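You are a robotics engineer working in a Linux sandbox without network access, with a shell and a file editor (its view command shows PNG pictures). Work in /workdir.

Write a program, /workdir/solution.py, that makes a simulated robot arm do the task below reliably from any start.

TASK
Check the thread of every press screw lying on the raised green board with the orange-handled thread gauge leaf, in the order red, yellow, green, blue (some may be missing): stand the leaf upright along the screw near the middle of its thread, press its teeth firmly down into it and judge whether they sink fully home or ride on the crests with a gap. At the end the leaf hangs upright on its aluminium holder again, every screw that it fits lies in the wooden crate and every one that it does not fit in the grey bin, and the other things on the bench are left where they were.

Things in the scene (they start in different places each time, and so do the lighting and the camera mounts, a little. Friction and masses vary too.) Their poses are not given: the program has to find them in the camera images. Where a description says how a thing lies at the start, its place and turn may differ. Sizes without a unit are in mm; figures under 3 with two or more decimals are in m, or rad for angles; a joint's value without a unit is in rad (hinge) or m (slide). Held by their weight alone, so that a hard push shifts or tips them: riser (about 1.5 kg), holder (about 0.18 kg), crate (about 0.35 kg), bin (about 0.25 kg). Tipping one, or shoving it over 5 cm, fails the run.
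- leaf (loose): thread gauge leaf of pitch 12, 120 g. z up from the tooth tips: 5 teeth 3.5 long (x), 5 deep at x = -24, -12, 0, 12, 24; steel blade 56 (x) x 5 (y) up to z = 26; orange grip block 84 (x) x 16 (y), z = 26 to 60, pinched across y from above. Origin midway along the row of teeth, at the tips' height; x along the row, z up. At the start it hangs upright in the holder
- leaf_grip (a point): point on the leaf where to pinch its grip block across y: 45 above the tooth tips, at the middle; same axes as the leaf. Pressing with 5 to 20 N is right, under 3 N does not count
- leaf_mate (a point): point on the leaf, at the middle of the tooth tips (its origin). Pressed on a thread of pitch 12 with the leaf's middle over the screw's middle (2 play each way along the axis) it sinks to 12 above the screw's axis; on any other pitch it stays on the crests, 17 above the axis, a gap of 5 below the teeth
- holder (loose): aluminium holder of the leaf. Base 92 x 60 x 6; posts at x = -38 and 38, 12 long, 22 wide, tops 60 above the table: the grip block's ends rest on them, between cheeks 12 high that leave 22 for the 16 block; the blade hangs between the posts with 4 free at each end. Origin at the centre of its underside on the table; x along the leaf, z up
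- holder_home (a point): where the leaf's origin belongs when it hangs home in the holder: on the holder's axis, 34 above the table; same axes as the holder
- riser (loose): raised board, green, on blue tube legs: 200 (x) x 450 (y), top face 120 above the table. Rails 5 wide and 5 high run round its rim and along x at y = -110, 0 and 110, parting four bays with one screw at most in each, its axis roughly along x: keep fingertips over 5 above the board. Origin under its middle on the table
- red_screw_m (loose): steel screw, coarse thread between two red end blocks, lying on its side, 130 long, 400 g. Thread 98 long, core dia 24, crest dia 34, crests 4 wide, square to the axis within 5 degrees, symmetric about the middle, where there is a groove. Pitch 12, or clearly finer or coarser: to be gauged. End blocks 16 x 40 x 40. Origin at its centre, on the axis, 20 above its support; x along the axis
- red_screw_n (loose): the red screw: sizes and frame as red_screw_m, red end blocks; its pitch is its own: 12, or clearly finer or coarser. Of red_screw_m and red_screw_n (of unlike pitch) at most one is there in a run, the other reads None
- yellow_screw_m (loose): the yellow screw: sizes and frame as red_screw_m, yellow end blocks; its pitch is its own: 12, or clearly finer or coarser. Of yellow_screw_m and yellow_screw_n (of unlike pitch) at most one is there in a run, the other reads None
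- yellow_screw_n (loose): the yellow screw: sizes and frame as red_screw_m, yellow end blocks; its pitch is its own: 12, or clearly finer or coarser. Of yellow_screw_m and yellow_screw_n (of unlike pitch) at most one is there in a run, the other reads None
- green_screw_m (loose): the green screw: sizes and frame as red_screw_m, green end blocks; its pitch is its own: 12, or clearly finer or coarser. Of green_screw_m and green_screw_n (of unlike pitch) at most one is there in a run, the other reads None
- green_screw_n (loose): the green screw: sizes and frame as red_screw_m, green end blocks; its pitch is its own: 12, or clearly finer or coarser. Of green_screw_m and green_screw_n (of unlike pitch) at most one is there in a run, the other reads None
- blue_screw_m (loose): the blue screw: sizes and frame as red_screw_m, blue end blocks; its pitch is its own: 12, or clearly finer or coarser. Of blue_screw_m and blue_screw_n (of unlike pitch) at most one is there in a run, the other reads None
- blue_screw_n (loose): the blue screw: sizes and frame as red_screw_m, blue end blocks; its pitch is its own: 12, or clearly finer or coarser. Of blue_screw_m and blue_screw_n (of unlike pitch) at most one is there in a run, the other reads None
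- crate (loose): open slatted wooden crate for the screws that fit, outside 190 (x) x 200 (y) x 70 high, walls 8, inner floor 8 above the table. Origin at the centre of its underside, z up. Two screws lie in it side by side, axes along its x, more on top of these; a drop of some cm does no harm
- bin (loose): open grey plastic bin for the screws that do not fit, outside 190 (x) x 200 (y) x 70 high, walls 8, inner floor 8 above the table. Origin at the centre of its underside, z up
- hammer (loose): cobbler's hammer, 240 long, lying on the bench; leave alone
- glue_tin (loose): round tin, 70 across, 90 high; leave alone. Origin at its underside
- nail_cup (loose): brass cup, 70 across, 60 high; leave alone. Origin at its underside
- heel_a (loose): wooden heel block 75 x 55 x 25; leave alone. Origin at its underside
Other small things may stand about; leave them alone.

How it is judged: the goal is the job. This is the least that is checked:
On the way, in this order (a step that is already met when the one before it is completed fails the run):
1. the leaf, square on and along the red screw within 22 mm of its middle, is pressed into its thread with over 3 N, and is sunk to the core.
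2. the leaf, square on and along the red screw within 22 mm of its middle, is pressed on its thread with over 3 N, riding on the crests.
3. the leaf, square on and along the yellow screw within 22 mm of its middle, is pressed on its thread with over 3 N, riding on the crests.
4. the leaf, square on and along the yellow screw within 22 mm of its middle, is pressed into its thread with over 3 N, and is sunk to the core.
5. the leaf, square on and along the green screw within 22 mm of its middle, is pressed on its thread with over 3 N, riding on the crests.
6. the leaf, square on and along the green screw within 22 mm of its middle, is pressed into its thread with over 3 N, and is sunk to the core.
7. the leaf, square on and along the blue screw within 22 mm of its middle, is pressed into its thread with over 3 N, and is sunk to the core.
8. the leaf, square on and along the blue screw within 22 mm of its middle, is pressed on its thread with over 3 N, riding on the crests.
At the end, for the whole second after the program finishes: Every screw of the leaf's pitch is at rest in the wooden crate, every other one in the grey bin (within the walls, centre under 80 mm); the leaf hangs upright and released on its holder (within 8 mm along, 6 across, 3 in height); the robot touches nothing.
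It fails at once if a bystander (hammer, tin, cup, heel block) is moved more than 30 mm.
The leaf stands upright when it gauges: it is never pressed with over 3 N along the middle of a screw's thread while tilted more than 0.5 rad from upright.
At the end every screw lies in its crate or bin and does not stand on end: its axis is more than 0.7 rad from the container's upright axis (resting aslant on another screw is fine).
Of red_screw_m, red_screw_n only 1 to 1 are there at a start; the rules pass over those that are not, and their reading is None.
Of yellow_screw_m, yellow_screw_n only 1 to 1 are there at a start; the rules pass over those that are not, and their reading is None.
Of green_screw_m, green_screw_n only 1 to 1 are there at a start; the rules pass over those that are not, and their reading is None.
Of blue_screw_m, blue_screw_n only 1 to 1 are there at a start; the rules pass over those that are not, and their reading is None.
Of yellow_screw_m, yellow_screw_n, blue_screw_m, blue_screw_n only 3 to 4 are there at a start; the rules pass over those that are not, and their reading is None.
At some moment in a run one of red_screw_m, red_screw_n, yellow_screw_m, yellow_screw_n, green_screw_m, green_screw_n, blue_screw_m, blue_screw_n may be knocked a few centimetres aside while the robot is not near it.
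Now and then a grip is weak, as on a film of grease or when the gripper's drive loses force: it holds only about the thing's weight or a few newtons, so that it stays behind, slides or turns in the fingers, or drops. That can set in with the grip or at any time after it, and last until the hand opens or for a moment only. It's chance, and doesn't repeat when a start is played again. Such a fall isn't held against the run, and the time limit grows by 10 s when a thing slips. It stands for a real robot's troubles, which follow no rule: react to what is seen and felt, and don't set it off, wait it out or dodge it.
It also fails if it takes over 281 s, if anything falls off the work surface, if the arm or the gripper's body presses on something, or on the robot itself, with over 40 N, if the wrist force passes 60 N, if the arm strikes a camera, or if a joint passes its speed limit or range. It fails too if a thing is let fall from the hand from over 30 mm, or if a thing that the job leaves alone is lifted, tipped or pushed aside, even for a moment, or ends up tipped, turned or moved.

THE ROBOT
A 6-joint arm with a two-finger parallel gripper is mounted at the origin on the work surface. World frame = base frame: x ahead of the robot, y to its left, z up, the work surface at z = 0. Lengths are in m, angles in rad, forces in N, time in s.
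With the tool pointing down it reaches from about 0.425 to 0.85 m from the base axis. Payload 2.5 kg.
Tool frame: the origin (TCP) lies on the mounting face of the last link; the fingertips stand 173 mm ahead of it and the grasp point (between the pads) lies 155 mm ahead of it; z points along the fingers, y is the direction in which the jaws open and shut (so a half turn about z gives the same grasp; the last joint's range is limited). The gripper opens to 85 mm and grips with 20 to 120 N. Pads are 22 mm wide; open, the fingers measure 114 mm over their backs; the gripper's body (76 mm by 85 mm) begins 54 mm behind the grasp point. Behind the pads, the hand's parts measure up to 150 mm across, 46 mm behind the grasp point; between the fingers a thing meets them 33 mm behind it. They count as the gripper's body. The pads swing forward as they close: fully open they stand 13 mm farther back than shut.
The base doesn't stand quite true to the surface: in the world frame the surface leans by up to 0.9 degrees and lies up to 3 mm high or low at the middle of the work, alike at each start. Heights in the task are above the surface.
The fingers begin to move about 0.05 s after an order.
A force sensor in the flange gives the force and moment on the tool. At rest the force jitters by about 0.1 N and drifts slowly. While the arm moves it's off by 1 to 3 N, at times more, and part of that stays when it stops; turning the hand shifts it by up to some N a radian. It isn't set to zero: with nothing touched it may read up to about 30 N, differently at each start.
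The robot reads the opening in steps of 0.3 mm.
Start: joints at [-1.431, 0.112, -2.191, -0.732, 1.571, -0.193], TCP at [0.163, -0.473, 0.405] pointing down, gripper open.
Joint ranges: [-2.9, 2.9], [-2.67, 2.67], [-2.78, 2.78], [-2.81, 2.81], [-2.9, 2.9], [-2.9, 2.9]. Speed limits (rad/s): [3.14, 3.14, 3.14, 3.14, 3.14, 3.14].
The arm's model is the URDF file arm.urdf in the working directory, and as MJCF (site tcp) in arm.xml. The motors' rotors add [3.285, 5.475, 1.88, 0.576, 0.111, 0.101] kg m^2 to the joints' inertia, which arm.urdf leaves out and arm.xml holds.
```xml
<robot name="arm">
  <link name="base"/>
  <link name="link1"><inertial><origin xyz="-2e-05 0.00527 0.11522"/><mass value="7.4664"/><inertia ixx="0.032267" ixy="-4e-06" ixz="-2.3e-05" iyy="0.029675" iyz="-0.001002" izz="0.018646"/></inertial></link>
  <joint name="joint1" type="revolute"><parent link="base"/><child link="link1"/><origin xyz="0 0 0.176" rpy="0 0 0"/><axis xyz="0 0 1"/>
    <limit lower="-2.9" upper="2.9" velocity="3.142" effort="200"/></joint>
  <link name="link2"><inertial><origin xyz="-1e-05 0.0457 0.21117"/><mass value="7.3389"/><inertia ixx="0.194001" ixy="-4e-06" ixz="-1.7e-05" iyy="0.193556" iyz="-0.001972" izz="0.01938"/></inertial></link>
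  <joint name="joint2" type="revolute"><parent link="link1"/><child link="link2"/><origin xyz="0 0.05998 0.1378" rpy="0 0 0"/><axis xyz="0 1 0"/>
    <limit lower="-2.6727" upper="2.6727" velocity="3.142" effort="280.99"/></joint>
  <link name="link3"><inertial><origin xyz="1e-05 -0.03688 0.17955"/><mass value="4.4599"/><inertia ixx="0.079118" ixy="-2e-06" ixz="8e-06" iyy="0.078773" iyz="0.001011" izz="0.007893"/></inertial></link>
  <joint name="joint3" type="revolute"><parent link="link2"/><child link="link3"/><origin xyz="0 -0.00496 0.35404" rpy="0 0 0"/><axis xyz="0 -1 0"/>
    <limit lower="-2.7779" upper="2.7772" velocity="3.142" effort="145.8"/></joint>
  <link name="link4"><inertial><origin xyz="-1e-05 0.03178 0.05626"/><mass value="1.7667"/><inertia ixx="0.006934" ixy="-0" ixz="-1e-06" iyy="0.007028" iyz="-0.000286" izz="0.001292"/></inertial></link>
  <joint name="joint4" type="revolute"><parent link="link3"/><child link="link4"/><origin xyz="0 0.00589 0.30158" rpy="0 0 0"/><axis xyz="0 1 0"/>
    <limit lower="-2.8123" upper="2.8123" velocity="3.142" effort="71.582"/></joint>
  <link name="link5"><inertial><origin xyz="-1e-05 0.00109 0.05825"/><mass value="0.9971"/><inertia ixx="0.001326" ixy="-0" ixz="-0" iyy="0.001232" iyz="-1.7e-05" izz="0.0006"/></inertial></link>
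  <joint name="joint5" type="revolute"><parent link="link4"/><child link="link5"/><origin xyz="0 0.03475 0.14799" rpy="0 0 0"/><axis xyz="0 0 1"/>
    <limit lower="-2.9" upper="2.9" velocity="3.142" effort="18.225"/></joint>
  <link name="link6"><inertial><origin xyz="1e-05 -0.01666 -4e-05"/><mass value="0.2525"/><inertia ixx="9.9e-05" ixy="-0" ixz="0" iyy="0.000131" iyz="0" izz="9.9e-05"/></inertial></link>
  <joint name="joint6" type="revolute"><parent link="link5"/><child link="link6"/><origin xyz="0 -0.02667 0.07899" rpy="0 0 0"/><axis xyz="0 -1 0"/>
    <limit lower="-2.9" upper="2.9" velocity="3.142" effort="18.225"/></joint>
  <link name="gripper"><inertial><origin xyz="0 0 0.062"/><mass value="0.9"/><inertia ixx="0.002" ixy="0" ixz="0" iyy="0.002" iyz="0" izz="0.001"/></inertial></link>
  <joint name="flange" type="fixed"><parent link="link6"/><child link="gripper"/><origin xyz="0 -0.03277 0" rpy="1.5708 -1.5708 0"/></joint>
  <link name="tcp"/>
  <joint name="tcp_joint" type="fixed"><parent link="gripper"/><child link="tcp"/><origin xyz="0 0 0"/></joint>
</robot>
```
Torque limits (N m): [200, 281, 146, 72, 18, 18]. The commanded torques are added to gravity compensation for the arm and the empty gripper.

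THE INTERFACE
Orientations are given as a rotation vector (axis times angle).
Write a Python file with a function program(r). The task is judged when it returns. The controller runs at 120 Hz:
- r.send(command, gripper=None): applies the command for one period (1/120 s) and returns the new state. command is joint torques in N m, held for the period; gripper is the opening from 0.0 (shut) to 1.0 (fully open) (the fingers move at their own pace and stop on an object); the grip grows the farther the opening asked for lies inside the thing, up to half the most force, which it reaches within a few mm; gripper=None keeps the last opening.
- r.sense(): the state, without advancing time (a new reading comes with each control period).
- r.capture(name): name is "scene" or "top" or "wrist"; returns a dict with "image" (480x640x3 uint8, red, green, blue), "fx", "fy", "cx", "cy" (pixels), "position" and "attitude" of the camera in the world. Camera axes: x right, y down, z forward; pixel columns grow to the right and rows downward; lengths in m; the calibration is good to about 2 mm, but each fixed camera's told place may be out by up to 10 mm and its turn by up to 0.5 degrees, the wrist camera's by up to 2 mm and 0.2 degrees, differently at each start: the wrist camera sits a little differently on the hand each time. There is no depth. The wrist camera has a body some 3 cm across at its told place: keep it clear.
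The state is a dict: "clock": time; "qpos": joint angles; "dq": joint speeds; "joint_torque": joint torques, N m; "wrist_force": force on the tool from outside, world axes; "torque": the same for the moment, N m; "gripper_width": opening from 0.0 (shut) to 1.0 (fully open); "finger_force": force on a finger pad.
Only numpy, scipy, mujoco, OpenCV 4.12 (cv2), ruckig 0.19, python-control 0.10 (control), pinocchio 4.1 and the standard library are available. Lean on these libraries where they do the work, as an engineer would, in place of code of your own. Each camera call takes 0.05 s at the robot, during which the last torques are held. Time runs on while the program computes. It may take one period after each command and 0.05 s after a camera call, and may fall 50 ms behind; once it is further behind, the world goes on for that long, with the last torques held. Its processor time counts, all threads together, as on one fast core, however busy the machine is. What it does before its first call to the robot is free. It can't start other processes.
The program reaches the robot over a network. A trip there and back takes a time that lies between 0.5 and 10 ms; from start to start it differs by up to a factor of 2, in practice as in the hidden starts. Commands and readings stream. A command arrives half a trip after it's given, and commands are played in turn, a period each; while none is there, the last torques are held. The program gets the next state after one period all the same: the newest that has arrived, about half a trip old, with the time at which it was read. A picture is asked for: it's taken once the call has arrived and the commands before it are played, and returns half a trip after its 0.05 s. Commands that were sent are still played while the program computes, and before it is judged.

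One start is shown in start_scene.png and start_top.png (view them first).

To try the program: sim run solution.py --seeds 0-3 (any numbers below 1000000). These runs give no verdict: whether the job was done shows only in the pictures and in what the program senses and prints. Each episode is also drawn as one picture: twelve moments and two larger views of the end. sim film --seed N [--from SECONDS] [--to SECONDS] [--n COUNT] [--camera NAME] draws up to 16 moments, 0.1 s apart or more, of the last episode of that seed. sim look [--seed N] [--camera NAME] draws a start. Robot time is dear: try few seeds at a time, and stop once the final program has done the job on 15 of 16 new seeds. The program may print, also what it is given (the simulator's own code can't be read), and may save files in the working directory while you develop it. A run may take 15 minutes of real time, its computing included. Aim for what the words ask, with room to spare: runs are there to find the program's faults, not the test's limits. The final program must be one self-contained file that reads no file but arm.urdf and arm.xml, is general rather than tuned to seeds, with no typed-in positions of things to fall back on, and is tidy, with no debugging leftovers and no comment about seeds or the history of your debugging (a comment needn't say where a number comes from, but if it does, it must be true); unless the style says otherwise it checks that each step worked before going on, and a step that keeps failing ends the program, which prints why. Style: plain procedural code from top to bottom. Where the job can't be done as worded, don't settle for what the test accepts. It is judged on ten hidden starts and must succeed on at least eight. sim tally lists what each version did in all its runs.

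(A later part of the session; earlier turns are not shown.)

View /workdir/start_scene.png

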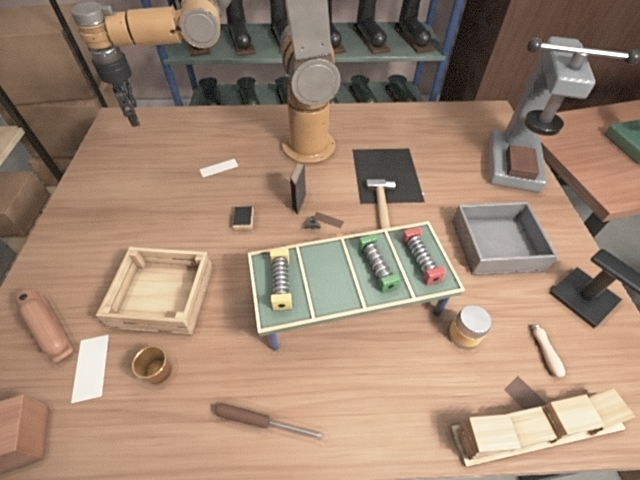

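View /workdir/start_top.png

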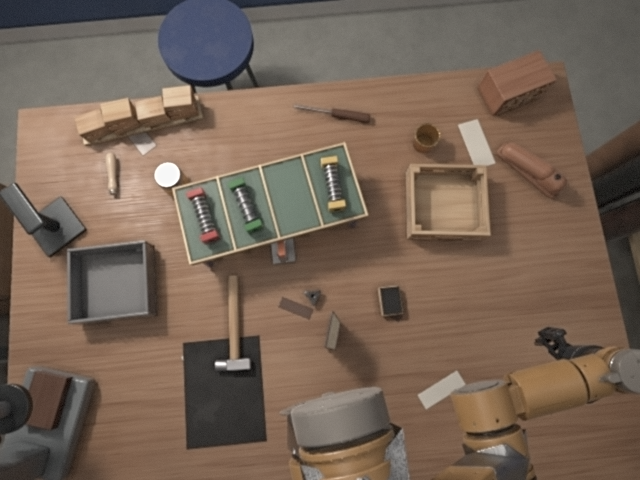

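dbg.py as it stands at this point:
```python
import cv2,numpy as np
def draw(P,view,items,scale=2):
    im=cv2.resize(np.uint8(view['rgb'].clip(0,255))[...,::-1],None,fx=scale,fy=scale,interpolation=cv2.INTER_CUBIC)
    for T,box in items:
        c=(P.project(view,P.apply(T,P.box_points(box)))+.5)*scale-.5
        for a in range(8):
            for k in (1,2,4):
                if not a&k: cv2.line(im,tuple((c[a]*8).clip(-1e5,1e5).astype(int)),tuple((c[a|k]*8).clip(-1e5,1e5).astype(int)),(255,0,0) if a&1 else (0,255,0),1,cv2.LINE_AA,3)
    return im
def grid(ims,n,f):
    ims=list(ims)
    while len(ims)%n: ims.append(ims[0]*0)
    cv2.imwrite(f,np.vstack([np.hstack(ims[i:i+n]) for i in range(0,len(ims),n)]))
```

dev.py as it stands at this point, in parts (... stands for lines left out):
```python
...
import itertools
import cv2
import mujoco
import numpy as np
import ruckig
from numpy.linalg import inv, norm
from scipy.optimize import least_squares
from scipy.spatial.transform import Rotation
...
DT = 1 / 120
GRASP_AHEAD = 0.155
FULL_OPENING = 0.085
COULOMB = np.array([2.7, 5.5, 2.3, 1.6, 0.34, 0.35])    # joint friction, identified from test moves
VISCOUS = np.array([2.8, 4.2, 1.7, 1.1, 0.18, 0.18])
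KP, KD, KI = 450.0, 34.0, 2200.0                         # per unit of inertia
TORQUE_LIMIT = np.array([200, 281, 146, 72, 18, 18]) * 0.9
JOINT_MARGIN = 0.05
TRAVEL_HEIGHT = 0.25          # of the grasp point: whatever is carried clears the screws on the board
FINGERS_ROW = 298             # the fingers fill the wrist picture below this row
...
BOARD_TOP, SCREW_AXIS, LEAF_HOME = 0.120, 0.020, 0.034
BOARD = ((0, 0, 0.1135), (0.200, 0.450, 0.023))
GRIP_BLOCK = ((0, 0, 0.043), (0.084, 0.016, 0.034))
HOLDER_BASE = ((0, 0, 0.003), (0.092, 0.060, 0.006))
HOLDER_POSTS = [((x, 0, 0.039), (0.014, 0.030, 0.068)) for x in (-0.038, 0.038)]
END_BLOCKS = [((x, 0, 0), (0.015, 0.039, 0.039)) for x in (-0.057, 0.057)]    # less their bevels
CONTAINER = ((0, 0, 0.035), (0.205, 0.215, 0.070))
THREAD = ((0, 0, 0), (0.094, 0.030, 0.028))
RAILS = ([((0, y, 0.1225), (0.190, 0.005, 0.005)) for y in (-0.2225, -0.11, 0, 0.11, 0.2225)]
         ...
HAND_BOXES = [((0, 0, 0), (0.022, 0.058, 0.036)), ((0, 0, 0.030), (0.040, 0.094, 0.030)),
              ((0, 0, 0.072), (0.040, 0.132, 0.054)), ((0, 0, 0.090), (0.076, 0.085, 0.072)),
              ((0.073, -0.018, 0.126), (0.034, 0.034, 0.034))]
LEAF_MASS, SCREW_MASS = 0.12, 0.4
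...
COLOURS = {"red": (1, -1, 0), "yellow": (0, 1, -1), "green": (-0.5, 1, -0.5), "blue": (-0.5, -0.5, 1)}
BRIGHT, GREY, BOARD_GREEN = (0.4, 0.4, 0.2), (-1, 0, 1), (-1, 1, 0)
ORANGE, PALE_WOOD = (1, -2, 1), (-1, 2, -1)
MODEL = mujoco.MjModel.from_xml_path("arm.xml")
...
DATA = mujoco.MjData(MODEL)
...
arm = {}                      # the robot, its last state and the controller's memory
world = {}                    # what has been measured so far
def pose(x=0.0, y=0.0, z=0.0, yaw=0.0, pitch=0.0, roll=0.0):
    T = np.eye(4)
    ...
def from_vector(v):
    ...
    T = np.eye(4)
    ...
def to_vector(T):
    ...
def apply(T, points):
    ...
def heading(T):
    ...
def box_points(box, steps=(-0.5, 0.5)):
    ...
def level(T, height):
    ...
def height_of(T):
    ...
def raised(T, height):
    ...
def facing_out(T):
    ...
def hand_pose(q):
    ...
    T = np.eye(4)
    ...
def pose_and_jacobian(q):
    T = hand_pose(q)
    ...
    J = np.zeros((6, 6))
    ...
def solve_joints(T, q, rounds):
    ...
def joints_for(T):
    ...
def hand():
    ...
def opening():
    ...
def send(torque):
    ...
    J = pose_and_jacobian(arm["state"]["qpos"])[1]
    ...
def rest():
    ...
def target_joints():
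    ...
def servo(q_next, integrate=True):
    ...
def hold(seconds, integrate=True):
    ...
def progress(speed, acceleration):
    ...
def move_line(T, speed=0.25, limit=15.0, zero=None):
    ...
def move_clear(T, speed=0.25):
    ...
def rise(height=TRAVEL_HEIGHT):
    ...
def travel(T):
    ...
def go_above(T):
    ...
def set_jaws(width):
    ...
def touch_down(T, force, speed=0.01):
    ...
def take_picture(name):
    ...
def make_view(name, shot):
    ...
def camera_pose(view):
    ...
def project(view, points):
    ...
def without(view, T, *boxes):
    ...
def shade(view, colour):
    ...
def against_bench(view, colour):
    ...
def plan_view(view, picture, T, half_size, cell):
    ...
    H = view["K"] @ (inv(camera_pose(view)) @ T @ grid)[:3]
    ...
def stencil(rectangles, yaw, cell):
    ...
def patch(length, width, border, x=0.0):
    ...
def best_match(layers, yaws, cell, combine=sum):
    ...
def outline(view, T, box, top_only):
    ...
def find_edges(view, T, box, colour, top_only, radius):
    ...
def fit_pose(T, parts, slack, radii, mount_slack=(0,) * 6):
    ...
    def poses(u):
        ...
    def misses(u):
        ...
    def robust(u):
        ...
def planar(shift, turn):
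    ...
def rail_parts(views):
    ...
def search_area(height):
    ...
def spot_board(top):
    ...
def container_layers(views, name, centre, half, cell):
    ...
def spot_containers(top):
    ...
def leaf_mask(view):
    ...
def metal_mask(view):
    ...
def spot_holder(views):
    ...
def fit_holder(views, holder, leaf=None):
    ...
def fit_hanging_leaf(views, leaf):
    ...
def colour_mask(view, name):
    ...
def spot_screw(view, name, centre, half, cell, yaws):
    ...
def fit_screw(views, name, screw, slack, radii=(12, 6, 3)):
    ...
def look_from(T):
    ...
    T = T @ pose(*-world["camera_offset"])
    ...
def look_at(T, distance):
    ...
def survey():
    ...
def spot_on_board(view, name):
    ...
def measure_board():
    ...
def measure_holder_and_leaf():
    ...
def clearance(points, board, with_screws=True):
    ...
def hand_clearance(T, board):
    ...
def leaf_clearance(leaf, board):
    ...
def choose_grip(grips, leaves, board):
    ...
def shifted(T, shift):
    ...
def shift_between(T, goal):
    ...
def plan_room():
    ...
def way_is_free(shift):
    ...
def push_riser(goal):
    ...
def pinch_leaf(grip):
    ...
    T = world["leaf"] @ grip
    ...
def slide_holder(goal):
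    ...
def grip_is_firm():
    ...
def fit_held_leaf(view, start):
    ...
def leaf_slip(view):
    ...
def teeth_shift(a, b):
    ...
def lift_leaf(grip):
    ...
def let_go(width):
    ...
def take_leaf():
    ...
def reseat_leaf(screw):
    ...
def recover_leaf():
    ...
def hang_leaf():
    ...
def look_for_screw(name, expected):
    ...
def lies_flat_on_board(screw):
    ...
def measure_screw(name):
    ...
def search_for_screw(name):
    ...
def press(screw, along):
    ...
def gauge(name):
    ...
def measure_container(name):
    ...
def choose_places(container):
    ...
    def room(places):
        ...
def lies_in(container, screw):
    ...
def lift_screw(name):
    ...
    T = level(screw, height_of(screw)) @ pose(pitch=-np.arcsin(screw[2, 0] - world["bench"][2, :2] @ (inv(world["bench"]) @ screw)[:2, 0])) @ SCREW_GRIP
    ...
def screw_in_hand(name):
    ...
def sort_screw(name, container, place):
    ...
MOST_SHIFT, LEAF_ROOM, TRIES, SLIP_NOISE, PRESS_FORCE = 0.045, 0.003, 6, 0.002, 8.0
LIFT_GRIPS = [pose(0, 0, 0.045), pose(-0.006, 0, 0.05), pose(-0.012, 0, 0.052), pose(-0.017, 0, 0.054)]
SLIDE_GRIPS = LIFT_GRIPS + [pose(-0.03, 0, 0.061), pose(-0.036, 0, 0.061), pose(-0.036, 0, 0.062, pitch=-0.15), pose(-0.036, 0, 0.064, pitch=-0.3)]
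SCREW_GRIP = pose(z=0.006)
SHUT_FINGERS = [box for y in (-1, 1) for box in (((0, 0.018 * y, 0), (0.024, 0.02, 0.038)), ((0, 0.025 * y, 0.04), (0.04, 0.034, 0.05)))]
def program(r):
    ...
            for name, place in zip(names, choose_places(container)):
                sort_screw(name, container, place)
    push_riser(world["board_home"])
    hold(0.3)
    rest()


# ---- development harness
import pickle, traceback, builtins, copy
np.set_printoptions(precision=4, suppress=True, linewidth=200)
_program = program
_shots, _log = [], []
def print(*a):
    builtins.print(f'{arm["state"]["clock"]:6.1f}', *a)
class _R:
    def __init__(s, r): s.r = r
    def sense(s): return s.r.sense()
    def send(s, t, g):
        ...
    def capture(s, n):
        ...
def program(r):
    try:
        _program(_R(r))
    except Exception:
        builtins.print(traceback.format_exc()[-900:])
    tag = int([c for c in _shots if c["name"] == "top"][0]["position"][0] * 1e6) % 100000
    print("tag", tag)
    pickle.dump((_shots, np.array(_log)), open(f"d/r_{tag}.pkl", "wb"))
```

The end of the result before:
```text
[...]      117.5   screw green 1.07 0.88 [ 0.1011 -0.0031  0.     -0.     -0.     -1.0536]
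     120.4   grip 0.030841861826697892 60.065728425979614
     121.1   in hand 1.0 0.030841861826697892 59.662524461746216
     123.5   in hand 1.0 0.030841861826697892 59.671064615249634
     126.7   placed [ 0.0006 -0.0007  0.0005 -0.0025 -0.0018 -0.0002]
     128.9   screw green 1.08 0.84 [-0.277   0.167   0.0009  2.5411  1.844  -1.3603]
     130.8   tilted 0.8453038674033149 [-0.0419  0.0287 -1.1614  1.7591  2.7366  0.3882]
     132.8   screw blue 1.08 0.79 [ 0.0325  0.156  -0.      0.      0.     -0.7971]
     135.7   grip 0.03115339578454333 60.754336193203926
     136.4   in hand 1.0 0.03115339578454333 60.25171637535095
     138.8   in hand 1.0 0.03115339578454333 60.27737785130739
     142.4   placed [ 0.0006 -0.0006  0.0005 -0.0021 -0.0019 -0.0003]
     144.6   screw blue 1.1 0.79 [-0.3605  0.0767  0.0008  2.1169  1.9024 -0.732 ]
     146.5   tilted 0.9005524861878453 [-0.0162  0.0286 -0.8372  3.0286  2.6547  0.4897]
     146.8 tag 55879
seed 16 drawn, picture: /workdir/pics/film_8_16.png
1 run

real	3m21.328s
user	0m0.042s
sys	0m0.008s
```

```bash
cd /workdir; cat > audit.py <<'E'
import pickle,sys,numpy as np
ns={}; exec(open('dev.py').read().split('# ---- development harness')[0],ns); globals().update(ns)
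for tag in sys.argv[1:]:
    c,L=pickle.load(open(f'd/r_{tag}.pkl','rb'))
    w=[x for x in c if 'holder' in x['world']][0]['world']; world.update(w)
    v=make_view('wrist',c[2]); out={}
    for n in COLOURS:
        s,T=spot_on_board(v,n)
        if s<.5: continue
        T,_=fit_screw([v],n,T,planar(.01,.15)); x=np.linspace(-.042,.042,169)
        f=sum(cv2.remap(v['rgb'][...,1],np.float32(project(v,apply(T,np.c_[x,0*x+y,0*x+np.sqrt(.017**2-y*y)])))[None],None,cv2.INTER_LINEAR)[0] for y in (-.014,-.012,.012,.014))
        f=(f-f.mean())*np.hanning(169); p=np.arange(.008,.022,.0001); out[n]=round(1000*p[np.argmax(abs(np.exp(2j*np.pi*x/p[:,None])@f))],1).item()
    print(tag,'visual pitch',out)
E
python3 audit.py 55879; cat > t8.py <<'E'
import pickle,sys,numpy as np
from dbg import *
import types
P=types.ModuleType('P'); exec(open('dev.py').read().split('# ---- development harness')[0],P.__dict__); globals().update({k:v for k,v in P.__dict__.items() if k[0]!='_'})
c,L=pickle.load(open(f'd/r_55879.pkl','rb')); ims=[]
for x in c:
    if x['world'].get('held') is None: continue
    world.update(x['world']); v=dict(make_view('wrist',x),hand=hand_pose(x['q']))
    h,q=fit_held_leaf(v,world['held_home']); T=v['hand']@h
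    im=draw(P,v,[(T,GRIP_BLOCK)],3)
    m=without(dict(v,clear=np.ones_like(v['clear'])),v['hand'],*SHUT_FINGERS); m['clear'][420:]=0
    for p in find_edges(m,T,GRIP_BLOCK,COLOURS['red'],False,3)[2]: cv2.circle(im,tuple((p*3+1).round().astype(int)),2,(0,0,0),-1)
    ims.append(im[560:1400,600:960])
grid(ims[:10],5,'m2.png')
E
python3 t8.py
```

View /workdir/m2.png

View /workdir/pics/film_8_16.png

```text
55879 visual pitch {'red': 8.0, 'yellow': 8.9, 'green': 15.9, 'blue': 8.9}
```

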